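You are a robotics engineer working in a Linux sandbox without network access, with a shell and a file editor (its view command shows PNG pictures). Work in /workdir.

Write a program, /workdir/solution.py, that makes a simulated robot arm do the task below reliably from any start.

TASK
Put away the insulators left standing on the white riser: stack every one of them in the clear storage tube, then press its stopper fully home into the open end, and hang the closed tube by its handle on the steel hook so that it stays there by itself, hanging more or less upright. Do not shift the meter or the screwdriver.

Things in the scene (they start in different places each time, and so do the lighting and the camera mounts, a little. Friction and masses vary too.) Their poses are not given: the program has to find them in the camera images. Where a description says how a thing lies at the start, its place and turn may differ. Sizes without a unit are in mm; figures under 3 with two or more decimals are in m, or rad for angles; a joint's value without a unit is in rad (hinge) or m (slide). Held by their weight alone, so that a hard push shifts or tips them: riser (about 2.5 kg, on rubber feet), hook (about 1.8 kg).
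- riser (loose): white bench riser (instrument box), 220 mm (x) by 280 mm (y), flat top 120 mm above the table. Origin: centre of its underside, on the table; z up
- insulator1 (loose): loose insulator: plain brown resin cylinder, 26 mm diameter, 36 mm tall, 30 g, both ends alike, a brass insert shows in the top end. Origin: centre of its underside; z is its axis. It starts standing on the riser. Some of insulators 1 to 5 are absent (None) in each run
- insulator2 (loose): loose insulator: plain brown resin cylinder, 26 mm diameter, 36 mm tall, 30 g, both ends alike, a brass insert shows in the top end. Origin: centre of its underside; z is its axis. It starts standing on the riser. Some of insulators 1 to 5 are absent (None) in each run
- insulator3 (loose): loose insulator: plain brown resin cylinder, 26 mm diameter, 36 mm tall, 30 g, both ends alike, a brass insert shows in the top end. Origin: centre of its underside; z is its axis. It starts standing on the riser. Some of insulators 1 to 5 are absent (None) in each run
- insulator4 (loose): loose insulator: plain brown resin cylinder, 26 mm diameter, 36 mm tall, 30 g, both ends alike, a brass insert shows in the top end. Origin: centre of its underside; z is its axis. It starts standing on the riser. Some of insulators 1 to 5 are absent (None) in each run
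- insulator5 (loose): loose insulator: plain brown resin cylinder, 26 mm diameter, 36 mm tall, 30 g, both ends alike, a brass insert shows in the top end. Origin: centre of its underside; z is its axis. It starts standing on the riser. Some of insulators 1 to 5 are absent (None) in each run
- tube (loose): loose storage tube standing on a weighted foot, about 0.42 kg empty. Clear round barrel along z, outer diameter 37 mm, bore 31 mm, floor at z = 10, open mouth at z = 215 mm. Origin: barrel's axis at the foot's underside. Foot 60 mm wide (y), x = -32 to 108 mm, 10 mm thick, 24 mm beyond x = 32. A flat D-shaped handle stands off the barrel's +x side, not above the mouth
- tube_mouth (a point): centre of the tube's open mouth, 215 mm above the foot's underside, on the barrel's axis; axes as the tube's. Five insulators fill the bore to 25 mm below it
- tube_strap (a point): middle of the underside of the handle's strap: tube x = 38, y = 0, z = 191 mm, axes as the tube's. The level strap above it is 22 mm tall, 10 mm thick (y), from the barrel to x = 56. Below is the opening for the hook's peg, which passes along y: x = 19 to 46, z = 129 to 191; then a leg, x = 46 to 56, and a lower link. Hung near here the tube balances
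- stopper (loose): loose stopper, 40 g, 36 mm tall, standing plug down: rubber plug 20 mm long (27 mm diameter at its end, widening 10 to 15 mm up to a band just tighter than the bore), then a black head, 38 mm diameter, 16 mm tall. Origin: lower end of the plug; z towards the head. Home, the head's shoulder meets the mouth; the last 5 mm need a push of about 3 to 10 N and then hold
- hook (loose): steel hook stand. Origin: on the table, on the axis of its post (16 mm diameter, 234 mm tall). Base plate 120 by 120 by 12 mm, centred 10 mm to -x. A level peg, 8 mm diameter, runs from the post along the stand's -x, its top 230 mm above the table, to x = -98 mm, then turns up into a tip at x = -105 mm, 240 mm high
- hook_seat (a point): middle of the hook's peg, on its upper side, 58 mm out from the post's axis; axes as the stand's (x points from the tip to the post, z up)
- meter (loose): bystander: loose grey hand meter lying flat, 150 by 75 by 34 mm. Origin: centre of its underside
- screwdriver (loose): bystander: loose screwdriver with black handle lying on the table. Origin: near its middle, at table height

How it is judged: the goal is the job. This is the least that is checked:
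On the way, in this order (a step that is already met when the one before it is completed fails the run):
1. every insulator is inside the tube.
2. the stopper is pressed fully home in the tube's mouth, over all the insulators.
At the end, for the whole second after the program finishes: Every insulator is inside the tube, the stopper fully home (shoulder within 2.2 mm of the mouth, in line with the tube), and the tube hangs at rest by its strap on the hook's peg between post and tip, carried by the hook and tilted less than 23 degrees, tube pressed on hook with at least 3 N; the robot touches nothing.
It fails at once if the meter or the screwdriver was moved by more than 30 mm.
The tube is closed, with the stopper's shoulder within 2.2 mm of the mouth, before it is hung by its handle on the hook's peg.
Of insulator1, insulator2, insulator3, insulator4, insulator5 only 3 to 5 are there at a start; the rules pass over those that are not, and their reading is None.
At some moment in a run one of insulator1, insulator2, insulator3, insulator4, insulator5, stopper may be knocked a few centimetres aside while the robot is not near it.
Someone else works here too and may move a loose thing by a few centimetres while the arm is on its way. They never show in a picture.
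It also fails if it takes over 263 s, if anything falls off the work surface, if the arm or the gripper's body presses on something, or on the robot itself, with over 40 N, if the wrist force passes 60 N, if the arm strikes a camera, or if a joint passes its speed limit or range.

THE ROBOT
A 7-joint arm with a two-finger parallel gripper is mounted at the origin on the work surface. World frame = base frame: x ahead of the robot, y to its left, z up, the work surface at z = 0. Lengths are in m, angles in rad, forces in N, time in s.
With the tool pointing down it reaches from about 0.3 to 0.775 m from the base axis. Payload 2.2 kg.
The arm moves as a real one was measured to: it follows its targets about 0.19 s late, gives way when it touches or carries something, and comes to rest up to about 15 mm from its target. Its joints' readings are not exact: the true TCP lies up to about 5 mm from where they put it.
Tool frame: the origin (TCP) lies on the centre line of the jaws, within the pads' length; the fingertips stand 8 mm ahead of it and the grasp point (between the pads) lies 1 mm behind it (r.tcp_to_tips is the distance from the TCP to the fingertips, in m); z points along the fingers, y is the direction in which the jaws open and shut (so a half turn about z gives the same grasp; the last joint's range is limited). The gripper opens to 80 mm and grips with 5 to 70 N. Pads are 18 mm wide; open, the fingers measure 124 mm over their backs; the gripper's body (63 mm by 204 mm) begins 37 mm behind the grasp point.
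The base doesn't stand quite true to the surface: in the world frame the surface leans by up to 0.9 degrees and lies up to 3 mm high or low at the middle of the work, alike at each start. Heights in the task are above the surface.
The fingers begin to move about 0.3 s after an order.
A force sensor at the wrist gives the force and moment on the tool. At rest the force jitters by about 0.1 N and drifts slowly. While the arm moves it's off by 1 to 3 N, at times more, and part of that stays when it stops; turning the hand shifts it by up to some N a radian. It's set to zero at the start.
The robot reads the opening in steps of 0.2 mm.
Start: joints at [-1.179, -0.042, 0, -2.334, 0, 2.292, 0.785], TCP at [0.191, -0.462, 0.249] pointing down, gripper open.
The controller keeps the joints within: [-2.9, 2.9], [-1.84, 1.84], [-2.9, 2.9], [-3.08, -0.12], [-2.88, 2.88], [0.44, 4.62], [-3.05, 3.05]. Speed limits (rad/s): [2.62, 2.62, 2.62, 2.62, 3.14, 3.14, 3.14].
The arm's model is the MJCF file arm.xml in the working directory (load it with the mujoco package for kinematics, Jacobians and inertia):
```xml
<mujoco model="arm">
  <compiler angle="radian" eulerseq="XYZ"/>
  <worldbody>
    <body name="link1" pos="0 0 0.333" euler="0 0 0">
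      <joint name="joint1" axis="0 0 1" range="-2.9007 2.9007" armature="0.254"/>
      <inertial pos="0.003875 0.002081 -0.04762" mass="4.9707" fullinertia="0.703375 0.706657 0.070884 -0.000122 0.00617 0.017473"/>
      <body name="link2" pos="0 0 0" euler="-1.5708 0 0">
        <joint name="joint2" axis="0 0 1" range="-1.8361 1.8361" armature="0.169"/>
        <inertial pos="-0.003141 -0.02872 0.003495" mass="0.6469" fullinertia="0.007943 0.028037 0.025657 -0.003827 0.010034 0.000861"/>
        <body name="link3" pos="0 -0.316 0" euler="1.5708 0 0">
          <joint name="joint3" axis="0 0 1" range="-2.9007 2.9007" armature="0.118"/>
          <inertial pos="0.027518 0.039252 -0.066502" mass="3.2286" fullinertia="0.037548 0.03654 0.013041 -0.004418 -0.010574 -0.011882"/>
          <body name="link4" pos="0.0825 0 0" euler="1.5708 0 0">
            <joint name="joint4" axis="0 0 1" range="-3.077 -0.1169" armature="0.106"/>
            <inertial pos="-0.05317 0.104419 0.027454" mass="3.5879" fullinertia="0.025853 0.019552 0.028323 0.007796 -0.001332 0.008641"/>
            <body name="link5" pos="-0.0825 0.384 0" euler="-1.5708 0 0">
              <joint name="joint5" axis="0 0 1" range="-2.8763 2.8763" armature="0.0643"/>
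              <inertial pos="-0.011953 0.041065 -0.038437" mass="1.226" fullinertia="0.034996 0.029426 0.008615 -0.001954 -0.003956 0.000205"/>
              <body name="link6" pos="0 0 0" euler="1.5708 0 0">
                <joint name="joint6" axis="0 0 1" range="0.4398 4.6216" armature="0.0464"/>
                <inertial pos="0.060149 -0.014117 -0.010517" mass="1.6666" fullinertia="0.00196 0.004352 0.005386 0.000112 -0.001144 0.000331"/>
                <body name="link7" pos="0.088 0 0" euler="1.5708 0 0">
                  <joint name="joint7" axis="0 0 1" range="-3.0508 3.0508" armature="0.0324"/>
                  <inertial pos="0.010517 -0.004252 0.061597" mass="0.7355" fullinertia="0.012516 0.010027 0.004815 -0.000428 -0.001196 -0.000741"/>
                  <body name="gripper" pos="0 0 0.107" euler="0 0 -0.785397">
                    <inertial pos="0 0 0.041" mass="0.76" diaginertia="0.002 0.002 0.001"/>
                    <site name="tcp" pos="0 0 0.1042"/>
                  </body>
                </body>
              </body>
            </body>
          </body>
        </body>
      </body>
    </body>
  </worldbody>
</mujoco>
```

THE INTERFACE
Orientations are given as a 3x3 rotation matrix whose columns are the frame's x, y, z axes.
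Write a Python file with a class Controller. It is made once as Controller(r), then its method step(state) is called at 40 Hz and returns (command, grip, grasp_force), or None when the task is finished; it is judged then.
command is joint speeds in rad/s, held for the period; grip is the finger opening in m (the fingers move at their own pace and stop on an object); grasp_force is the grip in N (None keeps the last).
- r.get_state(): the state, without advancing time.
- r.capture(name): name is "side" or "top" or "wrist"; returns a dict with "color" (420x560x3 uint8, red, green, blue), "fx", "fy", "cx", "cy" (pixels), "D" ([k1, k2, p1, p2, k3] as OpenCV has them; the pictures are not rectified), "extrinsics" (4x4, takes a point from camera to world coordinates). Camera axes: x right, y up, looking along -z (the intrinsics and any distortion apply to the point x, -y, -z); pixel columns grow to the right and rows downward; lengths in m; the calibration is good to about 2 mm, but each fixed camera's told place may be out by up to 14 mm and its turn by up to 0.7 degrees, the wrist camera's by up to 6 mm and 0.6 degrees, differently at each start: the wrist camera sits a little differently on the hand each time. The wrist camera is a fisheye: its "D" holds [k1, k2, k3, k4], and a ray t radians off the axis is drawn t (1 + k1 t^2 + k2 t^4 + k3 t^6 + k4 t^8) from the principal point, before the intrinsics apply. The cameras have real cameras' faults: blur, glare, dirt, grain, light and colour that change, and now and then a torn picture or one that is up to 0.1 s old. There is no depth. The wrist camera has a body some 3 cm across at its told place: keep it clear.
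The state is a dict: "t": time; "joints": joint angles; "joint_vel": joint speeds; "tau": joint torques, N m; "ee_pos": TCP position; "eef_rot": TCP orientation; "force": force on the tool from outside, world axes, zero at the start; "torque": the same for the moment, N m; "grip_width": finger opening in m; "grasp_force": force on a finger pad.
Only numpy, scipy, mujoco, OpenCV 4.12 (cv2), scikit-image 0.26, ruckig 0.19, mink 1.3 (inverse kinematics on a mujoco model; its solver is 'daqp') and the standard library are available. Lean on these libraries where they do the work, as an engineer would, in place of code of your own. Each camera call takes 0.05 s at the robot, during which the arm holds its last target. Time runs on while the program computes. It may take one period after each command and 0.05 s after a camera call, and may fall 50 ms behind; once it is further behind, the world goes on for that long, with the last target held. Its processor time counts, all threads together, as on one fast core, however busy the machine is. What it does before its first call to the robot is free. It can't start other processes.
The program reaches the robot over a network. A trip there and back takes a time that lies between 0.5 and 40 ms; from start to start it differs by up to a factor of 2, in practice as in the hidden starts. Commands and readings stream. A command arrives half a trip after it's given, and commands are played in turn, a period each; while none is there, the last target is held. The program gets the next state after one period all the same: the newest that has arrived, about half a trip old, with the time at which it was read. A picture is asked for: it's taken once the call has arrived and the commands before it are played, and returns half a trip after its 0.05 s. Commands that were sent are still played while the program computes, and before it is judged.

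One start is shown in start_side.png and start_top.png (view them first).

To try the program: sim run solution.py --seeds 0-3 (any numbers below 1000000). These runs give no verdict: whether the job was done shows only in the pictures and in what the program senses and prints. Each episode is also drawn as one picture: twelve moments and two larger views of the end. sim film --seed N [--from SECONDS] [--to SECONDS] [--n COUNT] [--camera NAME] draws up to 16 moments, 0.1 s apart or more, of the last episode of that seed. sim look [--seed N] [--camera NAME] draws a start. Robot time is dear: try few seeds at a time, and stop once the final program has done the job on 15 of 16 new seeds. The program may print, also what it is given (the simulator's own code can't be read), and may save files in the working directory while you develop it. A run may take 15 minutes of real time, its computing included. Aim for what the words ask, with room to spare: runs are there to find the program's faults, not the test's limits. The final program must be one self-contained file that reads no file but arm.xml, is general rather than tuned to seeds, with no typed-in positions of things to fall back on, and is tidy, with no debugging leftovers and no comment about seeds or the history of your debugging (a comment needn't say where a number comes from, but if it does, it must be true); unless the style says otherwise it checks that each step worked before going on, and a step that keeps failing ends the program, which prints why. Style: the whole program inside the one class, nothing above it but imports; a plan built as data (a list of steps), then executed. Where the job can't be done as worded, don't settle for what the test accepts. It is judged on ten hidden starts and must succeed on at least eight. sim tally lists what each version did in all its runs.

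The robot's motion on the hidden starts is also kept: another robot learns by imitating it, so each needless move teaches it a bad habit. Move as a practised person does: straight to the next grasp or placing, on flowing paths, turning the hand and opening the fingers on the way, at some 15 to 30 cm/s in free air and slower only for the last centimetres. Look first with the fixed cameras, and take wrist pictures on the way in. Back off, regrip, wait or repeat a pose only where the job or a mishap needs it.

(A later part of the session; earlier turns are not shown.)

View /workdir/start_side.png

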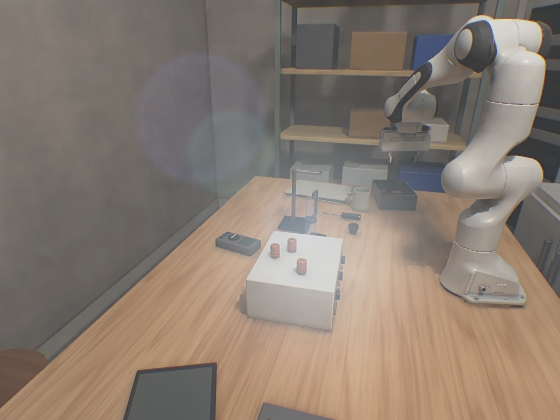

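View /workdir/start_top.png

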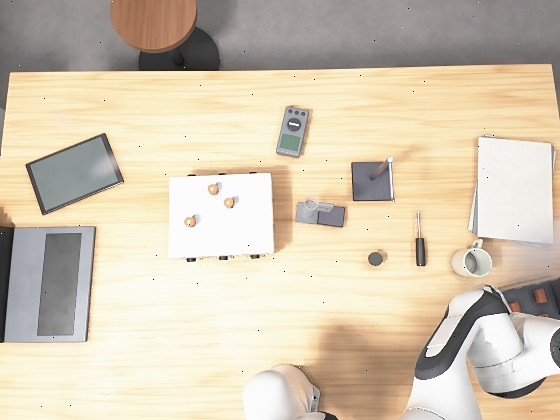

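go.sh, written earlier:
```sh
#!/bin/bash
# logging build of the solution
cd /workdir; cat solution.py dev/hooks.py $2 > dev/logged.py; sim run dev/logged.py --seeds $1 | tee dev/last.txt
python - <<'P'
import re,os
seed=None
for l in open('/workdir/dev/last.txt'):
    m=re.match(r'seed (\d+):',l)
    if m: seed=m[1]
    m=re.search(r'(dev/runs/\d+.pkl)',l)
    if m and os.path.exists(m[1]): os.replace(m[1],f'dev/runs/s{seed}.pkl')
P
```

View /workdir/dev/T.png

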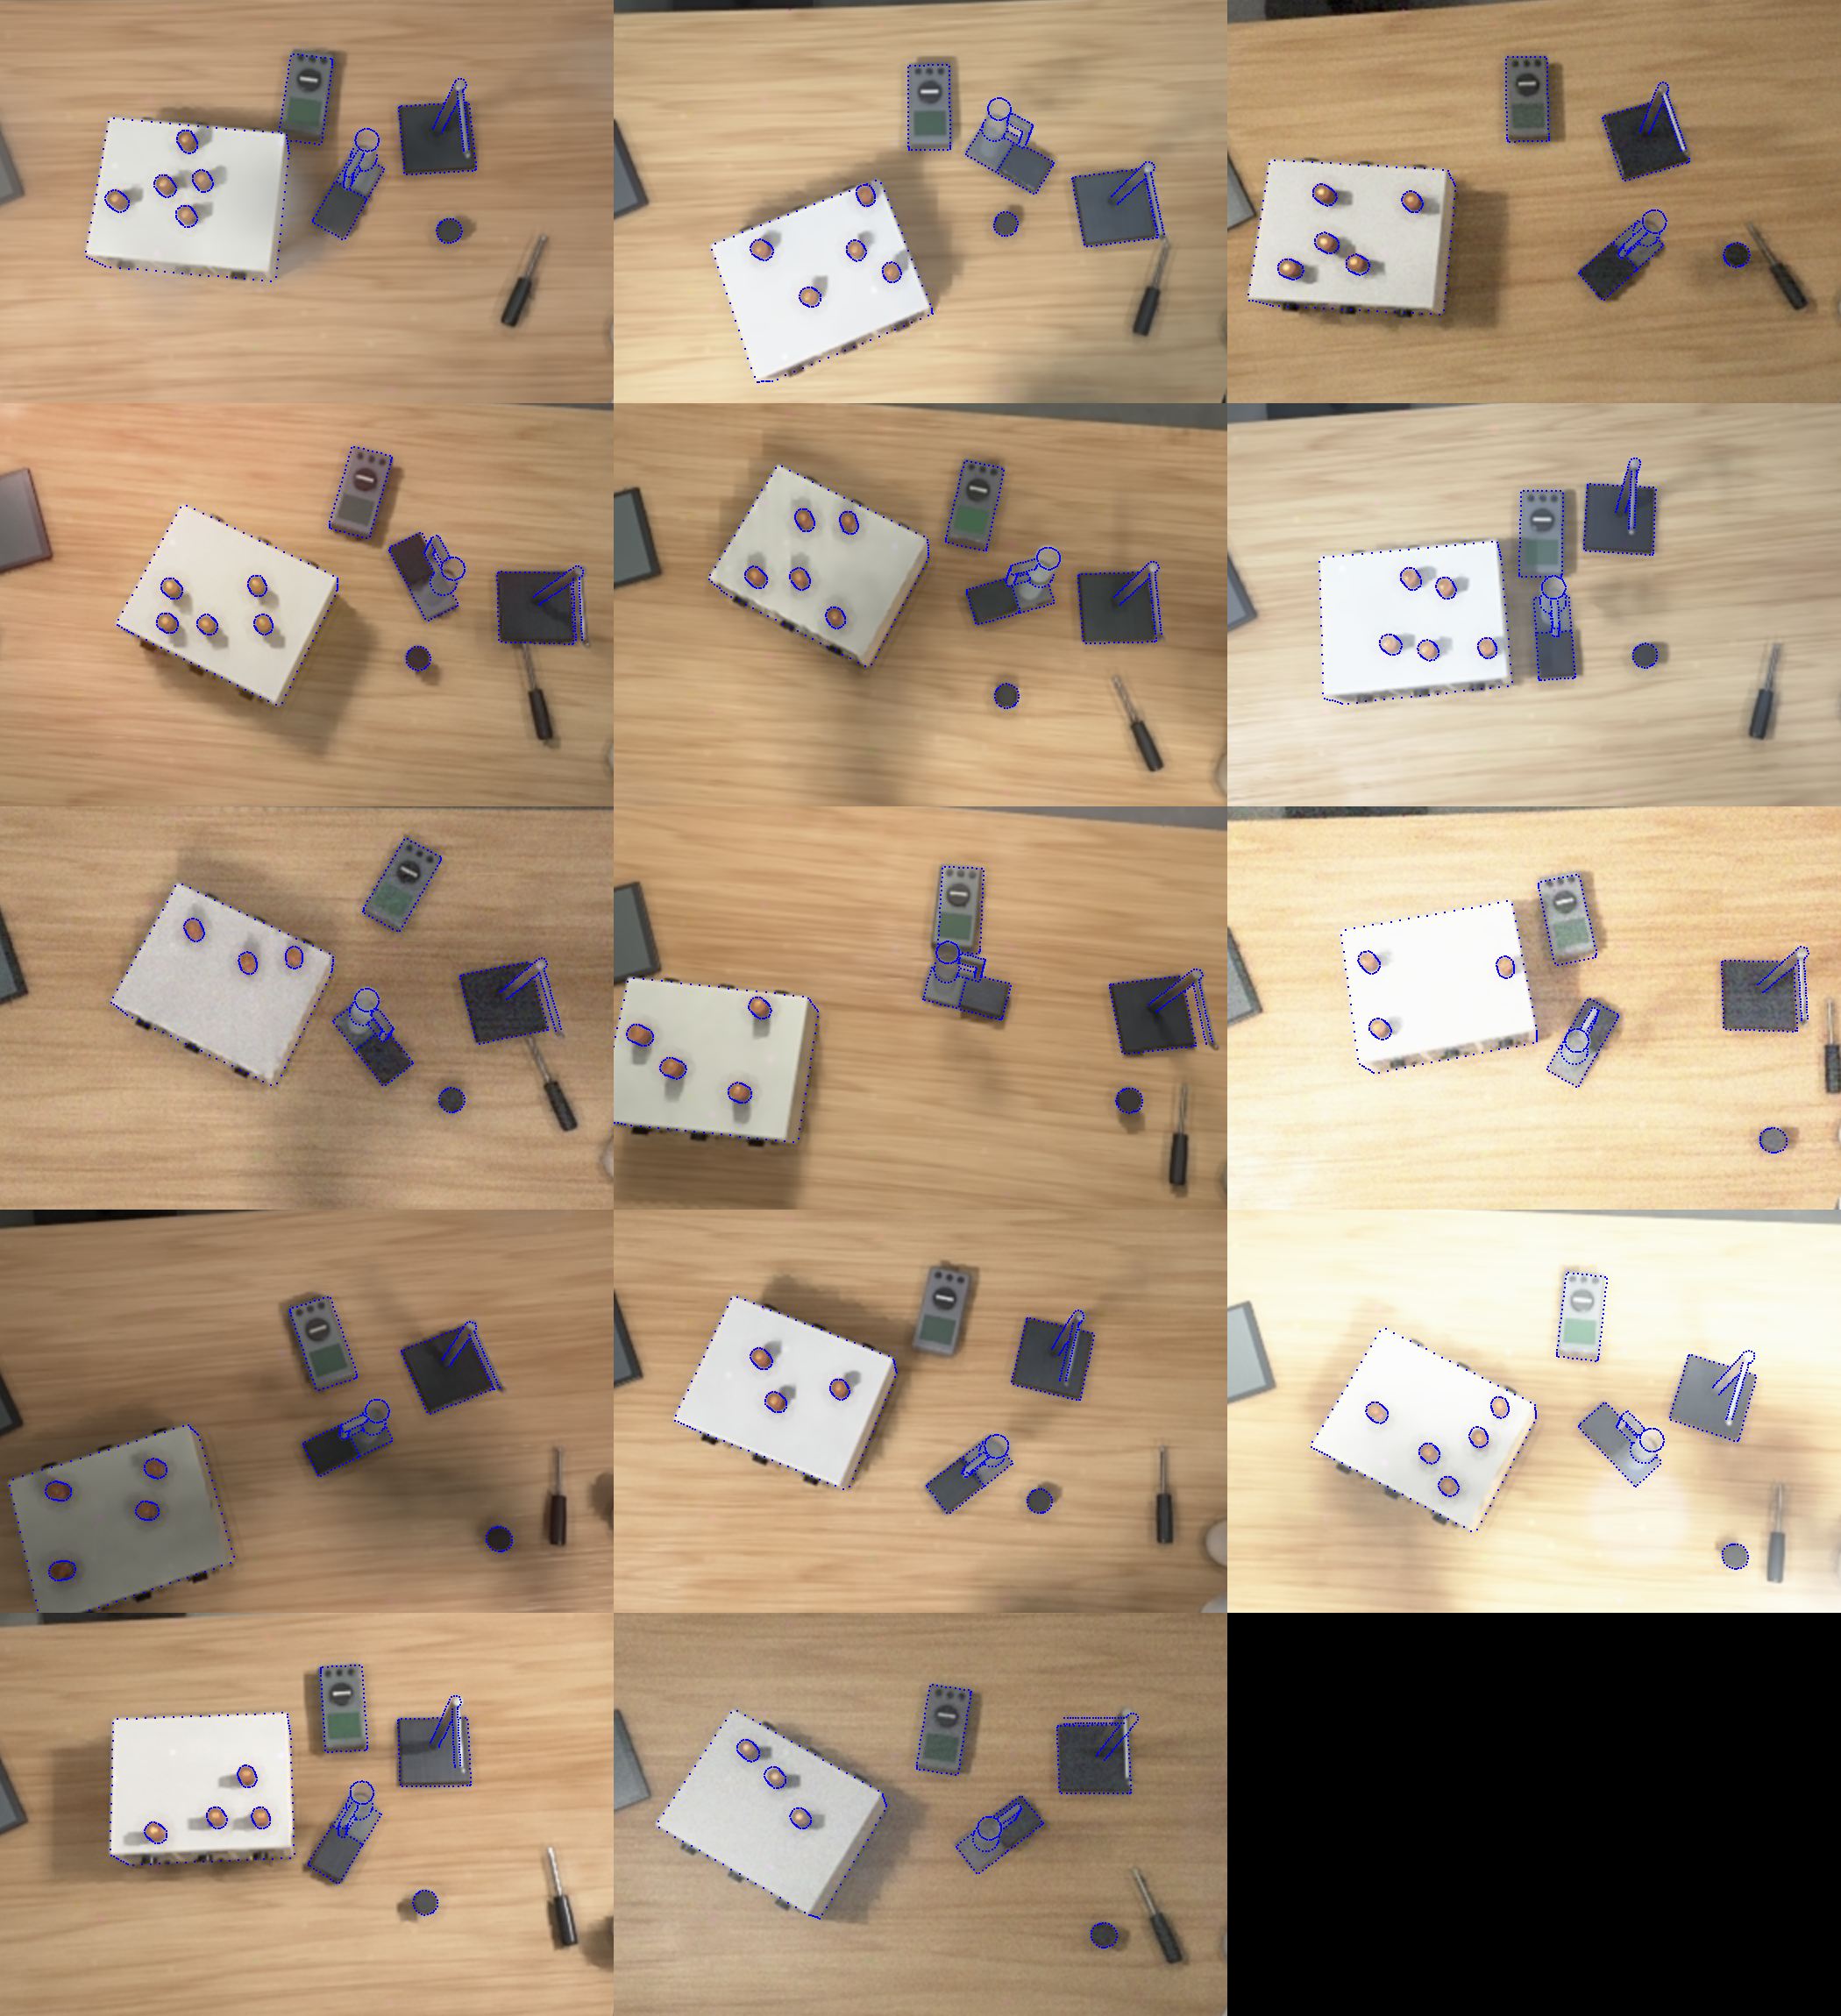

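```bash
cd /workdir; cat >> dev/hooks.py <<'E'
    def enter_mouth(s,depth,yaw):
        r=yield from super().enter_mouth(depth,yaw)
        if r is None:
            R,p=s.pose('tube'); d=(s.held_pose(*s.hand())[1]-p)@R; s.note(f'ENTRY track {np.round(d[:2]*1e3,1)} F={np.round(s.force(),1)}')
        return r
    def open_fingers(s,o):
        if s.held=='stopper': s.note(f'PROUD {(s.gap()+.02)*1e3:.1f} F={np.round(s.force(),1)}')
        if s.held=='closed tube': s.note(f"SEAT dz={(s.state['ee_pos'][2]-s.goal()[2])*1e3:.1f} F={np.round(s.force(),1)}")
        yield from super().open_fingers(o)
    def displace(s,pic,n,m):
        s.note(f'MOVED {n} {np.round((m.p-s.pose(n)[1])*1e3,1)}'); super().displace(pic,n,m)
    def align(s,pic,shape,*a,**k):
        m=super().align(pic,shape,*a,**k)
        if s.hung is not None and m: s.note(f'HUNG q={m.quality:.2f} foot={np.round((m.p-s.hung[1])*1e3,1)} tilt={np.degrees(np.arccos(m.R[2,2])):.1f}')
        return m
E
cat > dev/sum.py <<'E'
import pickle,sys,re,numpy as np
for sd in sys.argv[1:]:
    d=pickle.load(open(f'/workdir/dev/runs/s{sd}.pkl','rb')); print('#### seed',sd,len(d['pics']),'pics')
    prev=None
    for e in d['ev']:
        if re.search('ENTRY|PROUD|SEAT|MOVED|REJECT',e): print(e)
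    print('   HUNG',[re.sub(r'.*HUNG ','',e) for e in d['ev'] if 'HUNG' in e][-7::3])
E
dev/go.sh 13,0,5 ; python dev/sum.py 13 0 5
```

```text
seed 13: ran (35.98 s, 0.75 s of it while the program computed)
  peaks (forces smoothed over 0.04 s; joint_speed as a share of its limit): {'wrist_N': 20.71, 'joint_speed': 0.31}; upsets: ['tube was moved 32 mm at 2.6 s']
  printed:
    Done after 34.4 s: 3 insulators in the closed tube, which hangs on the hook.
    dev/runs/219408141.pkl mount [ 1.8 -2.6  1.4  6.4 -3.4 -0.9] joints [  0.4   0.2  -0.6  -2.8  18.3  -1.6 -19.9] plane [-3.  10.4 -0.8] swell -0.35
seed 0: stopped at 51.18 s: the program stopped with an error, or used up its computing time (51.18 s, 0.46 s of it while the program computed)
  peaks (forces smoothed over 0.04 s; joint_speed as a share of its limit): {'wrist_N': 20.29, 'joint_speed': 0.39}; upsets: ['insulator2 knocked at 46.3 s']
  printed:
    Traceback (most recent call last):
      File "/workdir/dev/logged.py", line 1449, in step
        _pk.dump(dict(log=s.log,pics=s.pics,ev=s.ev,x=s.x,P=s.P,mount=getattr(s,'mount',None)),open(fn,'wb'))
        ~~~~~~~~^^^^^^^^^^^^^^^^^^^^^^^^^^^^^^^^^^^^^^^^^^^^^^^^^^^^^^^^^^^^^^^^^^^^^^^^^^^^^^^^^^^^^^^^^^^^^
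    OSError: [Errno 27] File too large
    Done after 51.2 s: 5 insulators in the closed tube, which hangs on the hook.
seed 5: ran (45.83 s, 0.64 s of it while the program computed)
  peaks (forces smoothed over 0.04 s; joint_speed as a share of its limit): {'wrist_N': 19.91, 'joint_speed': 0.59}
  printed:
    Done after 44.4 s: 5 insulators in the closed tube, which hangs on the hook.
    dev/runs/219439898.pkl mount [-3.4 -1.7 -3.9  3.5  1.1 -5.7] joints [ -0.1   1.5  -2.5  -0.1  15.5  -0.3 -15.7] plane [-2.9 12.  -2. ] swell -0.35
seed 0 drawn, picture: /workdir/pics/film_19_0.png
seed 5 drawn, picture: /workdir/pics/film_19_5.png
seed 13 drawn, picture: /workdir/pics/film_19_13.png
3 run
#### seed 13 47 pics
  1.30    hook q=0.78 sh=1.00 L=284 sur=2414.2 lag=0 d=[0. 0. 0. 0.] REJECT
  1.30 MOVED hook [ -1.5  -9.2 -10.4]
  1.32    tube q=0.61 sh=0.62 L=173 sur=71.3 lag=1 d=[0. 0. 0. 0.] REJECT
  1.32 MOVED tube [ -1.1 -10.1   0.3]
  2.04    tube q=0.56 sh=1.00 L=349 sur=63.7 lag=-14 d=[0. 0. 0. 0.] REJECT
  2.04 MOVED tube [ -8.8 -14.6   3.3]
  3.55    tube q=0.49 sh=1.00 L=391 sur=74.7 lag=-34 d=[0. 0. 0. 0.] REJECT
  6.55    tube q=0.46 sh=1.00 L=401 sur=51.4 lag=0 d=[0. 0. 0. 0.] REJECT
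  6.55 MOVED tube [-17.  -25.5   0.4]
  8.01 ENTRY track [0.3 0.3] F=[ 0.3  0.1 -0.1]
 14.38 ENTRY track [0.1 0.3] F=[ 0.5  0.3 -0.6]
 21.18 ENTRY track [0.3 0.4] F=[ 0.5  0.3 -0.3]
 27.07 ENTRY track [-0.1  0.2] F=[ 0.1  0.1 -0.1]
 27.85 PROUD -1.3 F=[-0.4  1.  20.5]
 32.43 SEAT dz=0.8 F=[-0.2  0.5  0.5]
   HUNG ['q=0.66 foot=[-0.6  0.5 -2.2] tilt=0.5', 'q=0.65 foot=[-1.1  0.3 -0.6] tilt=0.1']
Traceback (most recent call last):
  File "/workdir/dev/sum.py", line 3, in <module>
    d=pickle.load(open(f'/workdir/dev/runs/s{sd}.pkl','rb')); print('#### seed',sd,len(d['pics']),'pics')
                  ~~~~^^^^^^^^^^^^^^^^^^^^^^^^^^^^^^^^^^^^^
FileNotFoundError: [Errno 2] No such file or directory: '/workdir/dev/runs/s0.pkl'
```

View /workdir/pics/film_19_0.png

```bash
cd /workdir; ls -la dev/runs; python dev/sum.py 5; python dev/ev.py 13 0 9; sim film --seed 0 --from 45.5 --to 51 --n 8 --camera side
```

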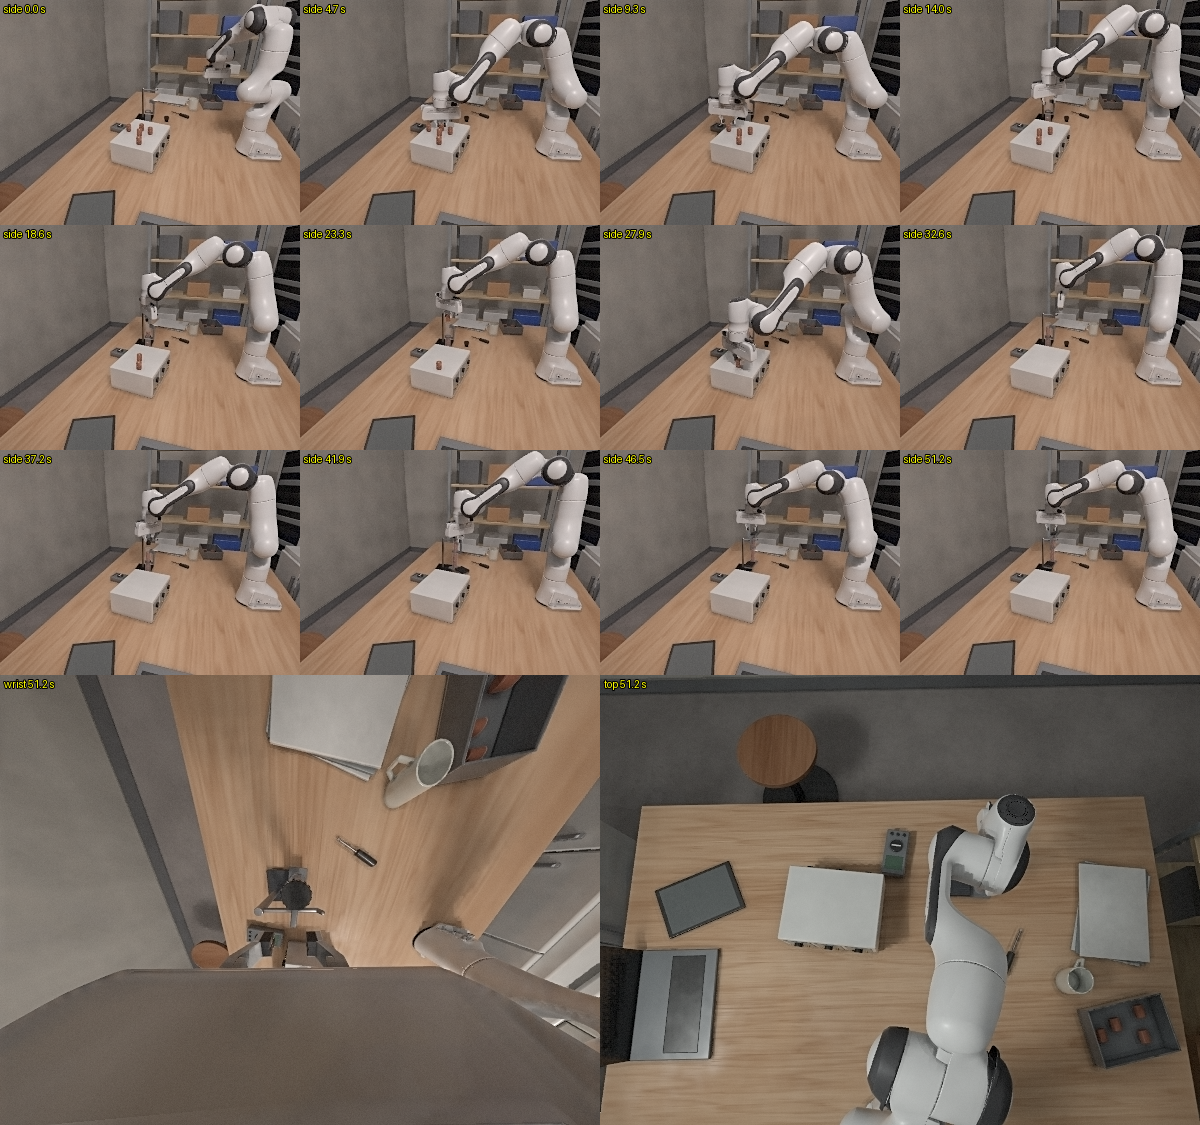

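```text
total 212900
drwxr-xr-x 2 agent agent     4096 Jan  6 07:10 .
drwxr-xr-x 3 agent agent     4096 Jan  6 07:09 ..
-rw-r--r-- 1 agent agent 67108864 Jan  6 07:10 219453369.pkl
-rw-r--r-- 1 agent agent 49706427 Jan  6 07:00 s1.pkl
-rw-r--r-- 1 agent agent 36005703 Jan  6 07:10 s13.pkl
-rw-r--r-- 1 agent agent 65174443 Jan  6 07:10 s5.pkl
#### seed 5 85 pics
  6.29 ENTRY track [ 0.1 -0. ] F=[ 0.   0.  -0.5]
 10.98 ENTRY track [-0.2 -0.1] F=[ 0.1 -0.  -0.1]
 15.05    hook q=0.60 sh=0.72 L=323 sur=40.9 lag=3 d=[0. 0. 0. 0.] REJECT
 15.05 MOVED hook [ 4.3 -4.3 -6.6]
 16.15 ENTRY track [ 0.2 -0.2] F=[ 0.3 -0.5  0.1]
 21.22 ENTRY track [-0.1 -0. ] F=[ 0.7 -0.5  0.2]
 26.52 ENTRY track [0.2 0.3] F=[ 0.4  0.  -0.6]
 32.54 ENTRY track [-0.3  0.5] F=[-0.3 -0.6  0. ]
 33.37 PROUD 0.4 F=[ 0.7 -0.8 19.7]
 36.13    hook q=0.62 sh=1.00 L=471 sur=48.5 lag=0 d=[0. 0. 0. 0.] REJECT
 36.13 MOVED hook [-2.5  8.4  7.8]
 38.45 SEAT dz=-0.7 F=[-1.  -1.5 -0.7]
   HUNG ['q=0.57 foot=[-0.8  3.2  0.7] tilt=0.8', 'q=0.56 foot=[-0.3  6.7  2. ] tilt=1.6', 'q=0.56 foot=[-0.1  7.5  2.2] tilt=1.8']
  0.06 PIC 0 top
  0.06    riser q=0.88 sh=1.00 L=370 sur=0.6 lag=0 d=[ 1.3  1.7 -0.  -0. ]
  0.06    hook q=0.58 sh=1.00 L=284 sur=2.8 lag=0 d=[-4.   0.6  8.2 -0. ]
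  0.06    meter q=0.67 sh=1.00 L=145 sur=0.1 lag=0 d=[ 0.3 -0.1 -0.2  0. ]
  0.06    tube q=0.49 sh=1.00 L=250 sur=1.4 lag=0 d=[ 0.5 -0.4  4.1  0. ]
  0.06    stopper q=0.87 sh=1.00 L=45 sur=0.0 lag=0 d=[-0.  -0.  -0.3 -0. ]
  0.06    insulator 1 q=0.80 sh=1.00 L=39 sur=78.2 lag=0 d=[7.0000e-01 2.1000e+00 1.4805e+03 0.0000e+00]
  0.06    insulator 2 q=0.81 sh=1.00 L=37 sur=78.5 lag=0 d=[   1.8    2.2 1477.     0. ]
  0.06    insulator 3 q=0.72 sh=1.00 L=38 sur=70.1 lag=0 d=[   1.9    4.3 1359.6    0. ]
  0.06 === survey
  0.55 PIC 1 wrist v=0.000
  0.55    pads q=0.81 sh=1.00 L=57 sur=1.7 lag=0 d=[ 1.7 -3.1  0.9]
  0.55 === pick
  1.20 PIC 2 wrist v=0.258
  1.20      weak riser None
  1.20      weak insulator None
  1.27      weak insulator None
  1.27      weak insulator None
  1.27      weak insulator None
  1.27      weak hook q=0.50 sh=1.00 L=303
  1.30      weak hook q=0.46 sh=1.00 L=320
  1.30      weak hook q=0.46 sh=1.00 L=281
  1.30    hook q=0.78 sh=1.00 L=284 sur=2414.2 lag=0 d=[0. 0. 0. 0.] REJECT
  1.30 MOVED hook [ -1.5  -9.2 -10.4]
  1.30    hook q=0.78 sh=1.00 L=284 sur=5.4 lag=1 d=[ 5.7 -1.4 -4.9 -0. ]
  1.32      weak tube q=0.44 sh=0.77 L=187
  1.32    tube q=0.61 sh=0.62 L=173 sur=71.3 lag=1 d=[0. 0. 0. 0.] REJECT
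  1.32 MOVED tube [ -1.1 -10.1   0.3]
  1.32    tube q=0.61 sh=0.62 L=173 sur=67.5 lag=1 d=[ -0.8   2.6 -79.3  -0.1]
  1.35      weak stopper q=0.42 sh=1.00 L=58
  1.35      weak stopper q=0.45 sh=1.00 L=59
  1.38      weak stopper q=0.36 sh=1.00 L=59
  1.38    stopper q=0.78 sh=1.00 L=59 sur=9.4 lag=-35 d=[  -5.2   -5.5 -120.5    0. ]
  1.38 stroke [-2.3 -5.1 -2.4 -3.5 -8.9  7.8]
  1.94 PIC 3 wrist v=0.253
  1.94      weak insulator None
  1.94      weak insulator None
  1.94      weak insulator None
  1.94      weak insulator None
  1.94    hook q=0.57 sh=1.00 L=331 sur=9.1 lag=-14 d=[ 0.2 -0.1 -2.3 -0. ]
  1.94      weak tube q=0.41 sh=1.00 L=339
  2.02      weak tube q=0.46 sh=1.00 L=339
  2.02      weak tube q=0.38 sh=1.00 L=336
  2.02      weak tube q=0.41 sh=1.00 L=342
  2.04    tube q=0.56 sh=1.00 L=349 sur=63.7 lag=-14 d=[0. 0. 0. 0.] REJECT
  2.04 MOVED tube [ -8.8 -14.6   3.3]
  2.04    tube q=0.56 sh=1.00 L=349 sur=7.5 lag=-18 d=[1.8 0.6 3.8 0.1]
  2.07    stopper q=0.84 sh=1.00 L=53 sur=1.6 lag=-20 d=[ 0.8 -0.6 21.5  0. ]
  2.07 stroke [ -1.3  -3.1  -1.7 -14.    7.2  -3.4]
  2.71 PIC 4 wrist v=0.273
  2.71      weak insulator None
  2.71      weak insulator q=0.00 sh=0.33 L=17
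  2.71      weak insulator None
  2.71      weak hook q=0.49 sh=0.81 L=360
  2.71    hook q=0.49 sh=0.81 L=360 sur=5.4 lag=-6 d=[-1.2  1.5  9.3  0. ]
  2.73      weak tube q=0.09 sh=1.00 L=436
  2.78      weak tube q=0.29 sh=1.00 L=416
  2.78      weak tube q=0.33 sh=1.00 L=417
  2.81      weak tube q=0.20 sh=1.00 L=434
  2.81      weak tube q=0.27 sh=1.00 L=419
  2.81    stopper q=0.79 sh=1.00 L=68 sur=2.2 lag=-4 d=[ 0.2  0.6  6.4 -0.1]
  2.81 stroke [-0.9  0.   0.   0.1  1.2 -5.7]
  3.45 PIC 5 wrist v=0.272
  3.45    riser q=0.75 sh=0.75 L=295 sur=6.5 lag=-32 d=[-2.8  0.4  1.3  0.1]
  3.45    insulator 2 q=0.87 sh=0.81 L=50 sur=1.9 lag=-34 d=[-0.6 -0.7 -4.   0. ]
  3.45      weak tube q=0.13 sh=1.00 L=392
  3.52      weak tube q=0.49 sh=1.00 L=391
  3.52      weak tube q=0.49 sh=1.00 L=381
  3.52      weak tube q=0.49 sh=1.00 L=398
  3.55      weak tube q=0.41 sh=1.00 L=344
  3.55    tube q=0.49 sh=1.00 L=391 sur=74.7 lag=-34 d=[0. 0. 0. 0.] REJECT
  3.55    stopper q=0.81 sh=1.00 L=61 sur=6.5 lag=-31 d=[-1.4  1.5 12.5 -0.1]
  3.55 stroke [-3.1 -1.1  1.7  7.7 -5.3 -1. ]
  3.95 PIC 6 wrist v=0.167
  3.95    riser q=0.72 sh=0.65 L=262 sur=10.7 lag=-12 d=[-2.9 -3.6  0.2  0. ]
  3.95    insulator 2 q=0.77 sh=1.00 L=98 sur=10.6 lag=-12 d=[ -0.   -1.6 102.2   0.2]
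  3.95    insulator 3 q=0.82 sh=0.86 L=82 sur=5.9 lag=-13 d=[-1.2 -5.3 37.2  0. ]
  3.95 stroke [-3.3 -5.9  0.6 -2.7 -2.5 -2.7]
  4.14 PIC 7 wrist v=0.028
  4.14    riser q=0.76 sh=0.60 L=243 sur=10.4 lag=-16 d=[-0.   0.5  0.5  0.1]
  4.14    insulator 2 q=0.86 sh=1.00 L=111 sur=4.2 lag=-18 d=[ -0.   -0.2 -61.3   0.2]
  4.14    insulator 3 q=0.80 sh=0.69 L=72 sur=0.8 lag=-19 d=[  0.1   0.  -28.7   0. ]
  4.14 stroke [-0.6 -0.6  1.6 -1.2 -1.8 -1.5]
  4.14 stroke [  0.2   0.2 -29.    1.2   0.5   1. ]
  5.28 PIC 8 wrist v=0.000
  5.28    pads q=0.99 sh=1.00 L=41 sur=0.5 lag=0 d=[-0.2  0.   0.1]
  5.28    held q=0.84 sh=0.62 L=87 sur=0.6 lag=0 d=[-0.4 -0.  -0.3]
  5.28 === drop_in
  6.45 PIC 9 wrist v=0.266
  6.45      weak tube q=0.09 sh=1.00 L=403
  6.50      weak tube q=0.45 sh=1.00 L=403
  6.53      weak tube q=0.42 sh=1.00 L=429
  6.53      weak tube q=0.46 sh=1.00 L=401
  6.53      weak tube q=0.30 sh=1.00 L=392
  6.55    tube q=0.46 sh=1.00 L=401 sur=51.4 lag=0 d=[0. 0. 0. 0.] REJECT
  6.55 MOVED tube [-17.  -25.5   0.4]
  6.55    tube q=0.46 sh=1.00 L=401 sur=8.9 lag=0 d=[ 0.1 -0.8  0.6  0.1]
  6.58    stopper q=0.80 sh=1.00 L=62 sur=0.1 lag=4 d=[  0.    0.  -10.9  -0. ]
  6.58 stroke [-17.1 -25.2   0.3   0.9   0.4   0.3]
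  6.95 PIC 10 wrist v=0.225
  6.95      weak tube q=0.33 sh=1.00 L=379
  6.97      weak tube q=0.32 sh=1.00 L=381
  7.00      weak tube q=0.30 sh=1.00 L=388
  7.00      weak tube q=0.12 sh=1.00 L=315
  7.00      weak tube q=0.16 sh=1.00 L=417
  7.03 stroke [-0. -0. -0.  0.  0.  0.]
  7.22 PIC 11 wrist v=0.010
  7.22    tube q=0.57 sh=0.93 L=366 sur=18.3 lag=-3 d=[-0.8 -2.7 11.2  0. ]
  7.22 stroke [-0.4 -2.7  0.1  1.3 -0.7  0.6]
  7.41 PIC 12 wrist v=0.002
  7.41    tube q=0.59 sh=0.93 L=365 sur=12.8 lag=2 d=[-0.  -0.5  2.3  0.1]
  7.41 stroke [-0.1 -0.3  0.4  0.2 -0.6  0.1]
  7.41 stroke [  0.4   0.2 -30.7   1.2  -0.3   1.2]
  8.01 ENTRY track [0.3 0.3] F=[ 0.3  0.1 -0.1]
  8.53 PIC 13 wrist v=0.003
  8.53    tube q=0.63 sh=1.00 L=471 sur=20.3 lag=-10 d=[-0.3 -0.3 12.1 -0.1]
  8.53    hook q=0.79 sh=0.92 L=515 sur=2.6 lag=-13 d=[-0.9 -0.5 -2.9 -0.1]
  8.53      weak riser q=0.48 sh=0.21 L=61
  8.53    stopper q=0.83 sh=1.00 L=73 sur=4.4 lag=-13 d=[  0.7   0.3 -12.6  -0.1]
  8.53      weak insulator None
  8.53      weak insulator None
  8.53 === pick
picture: /workdir/pics/part_0_0.png
```

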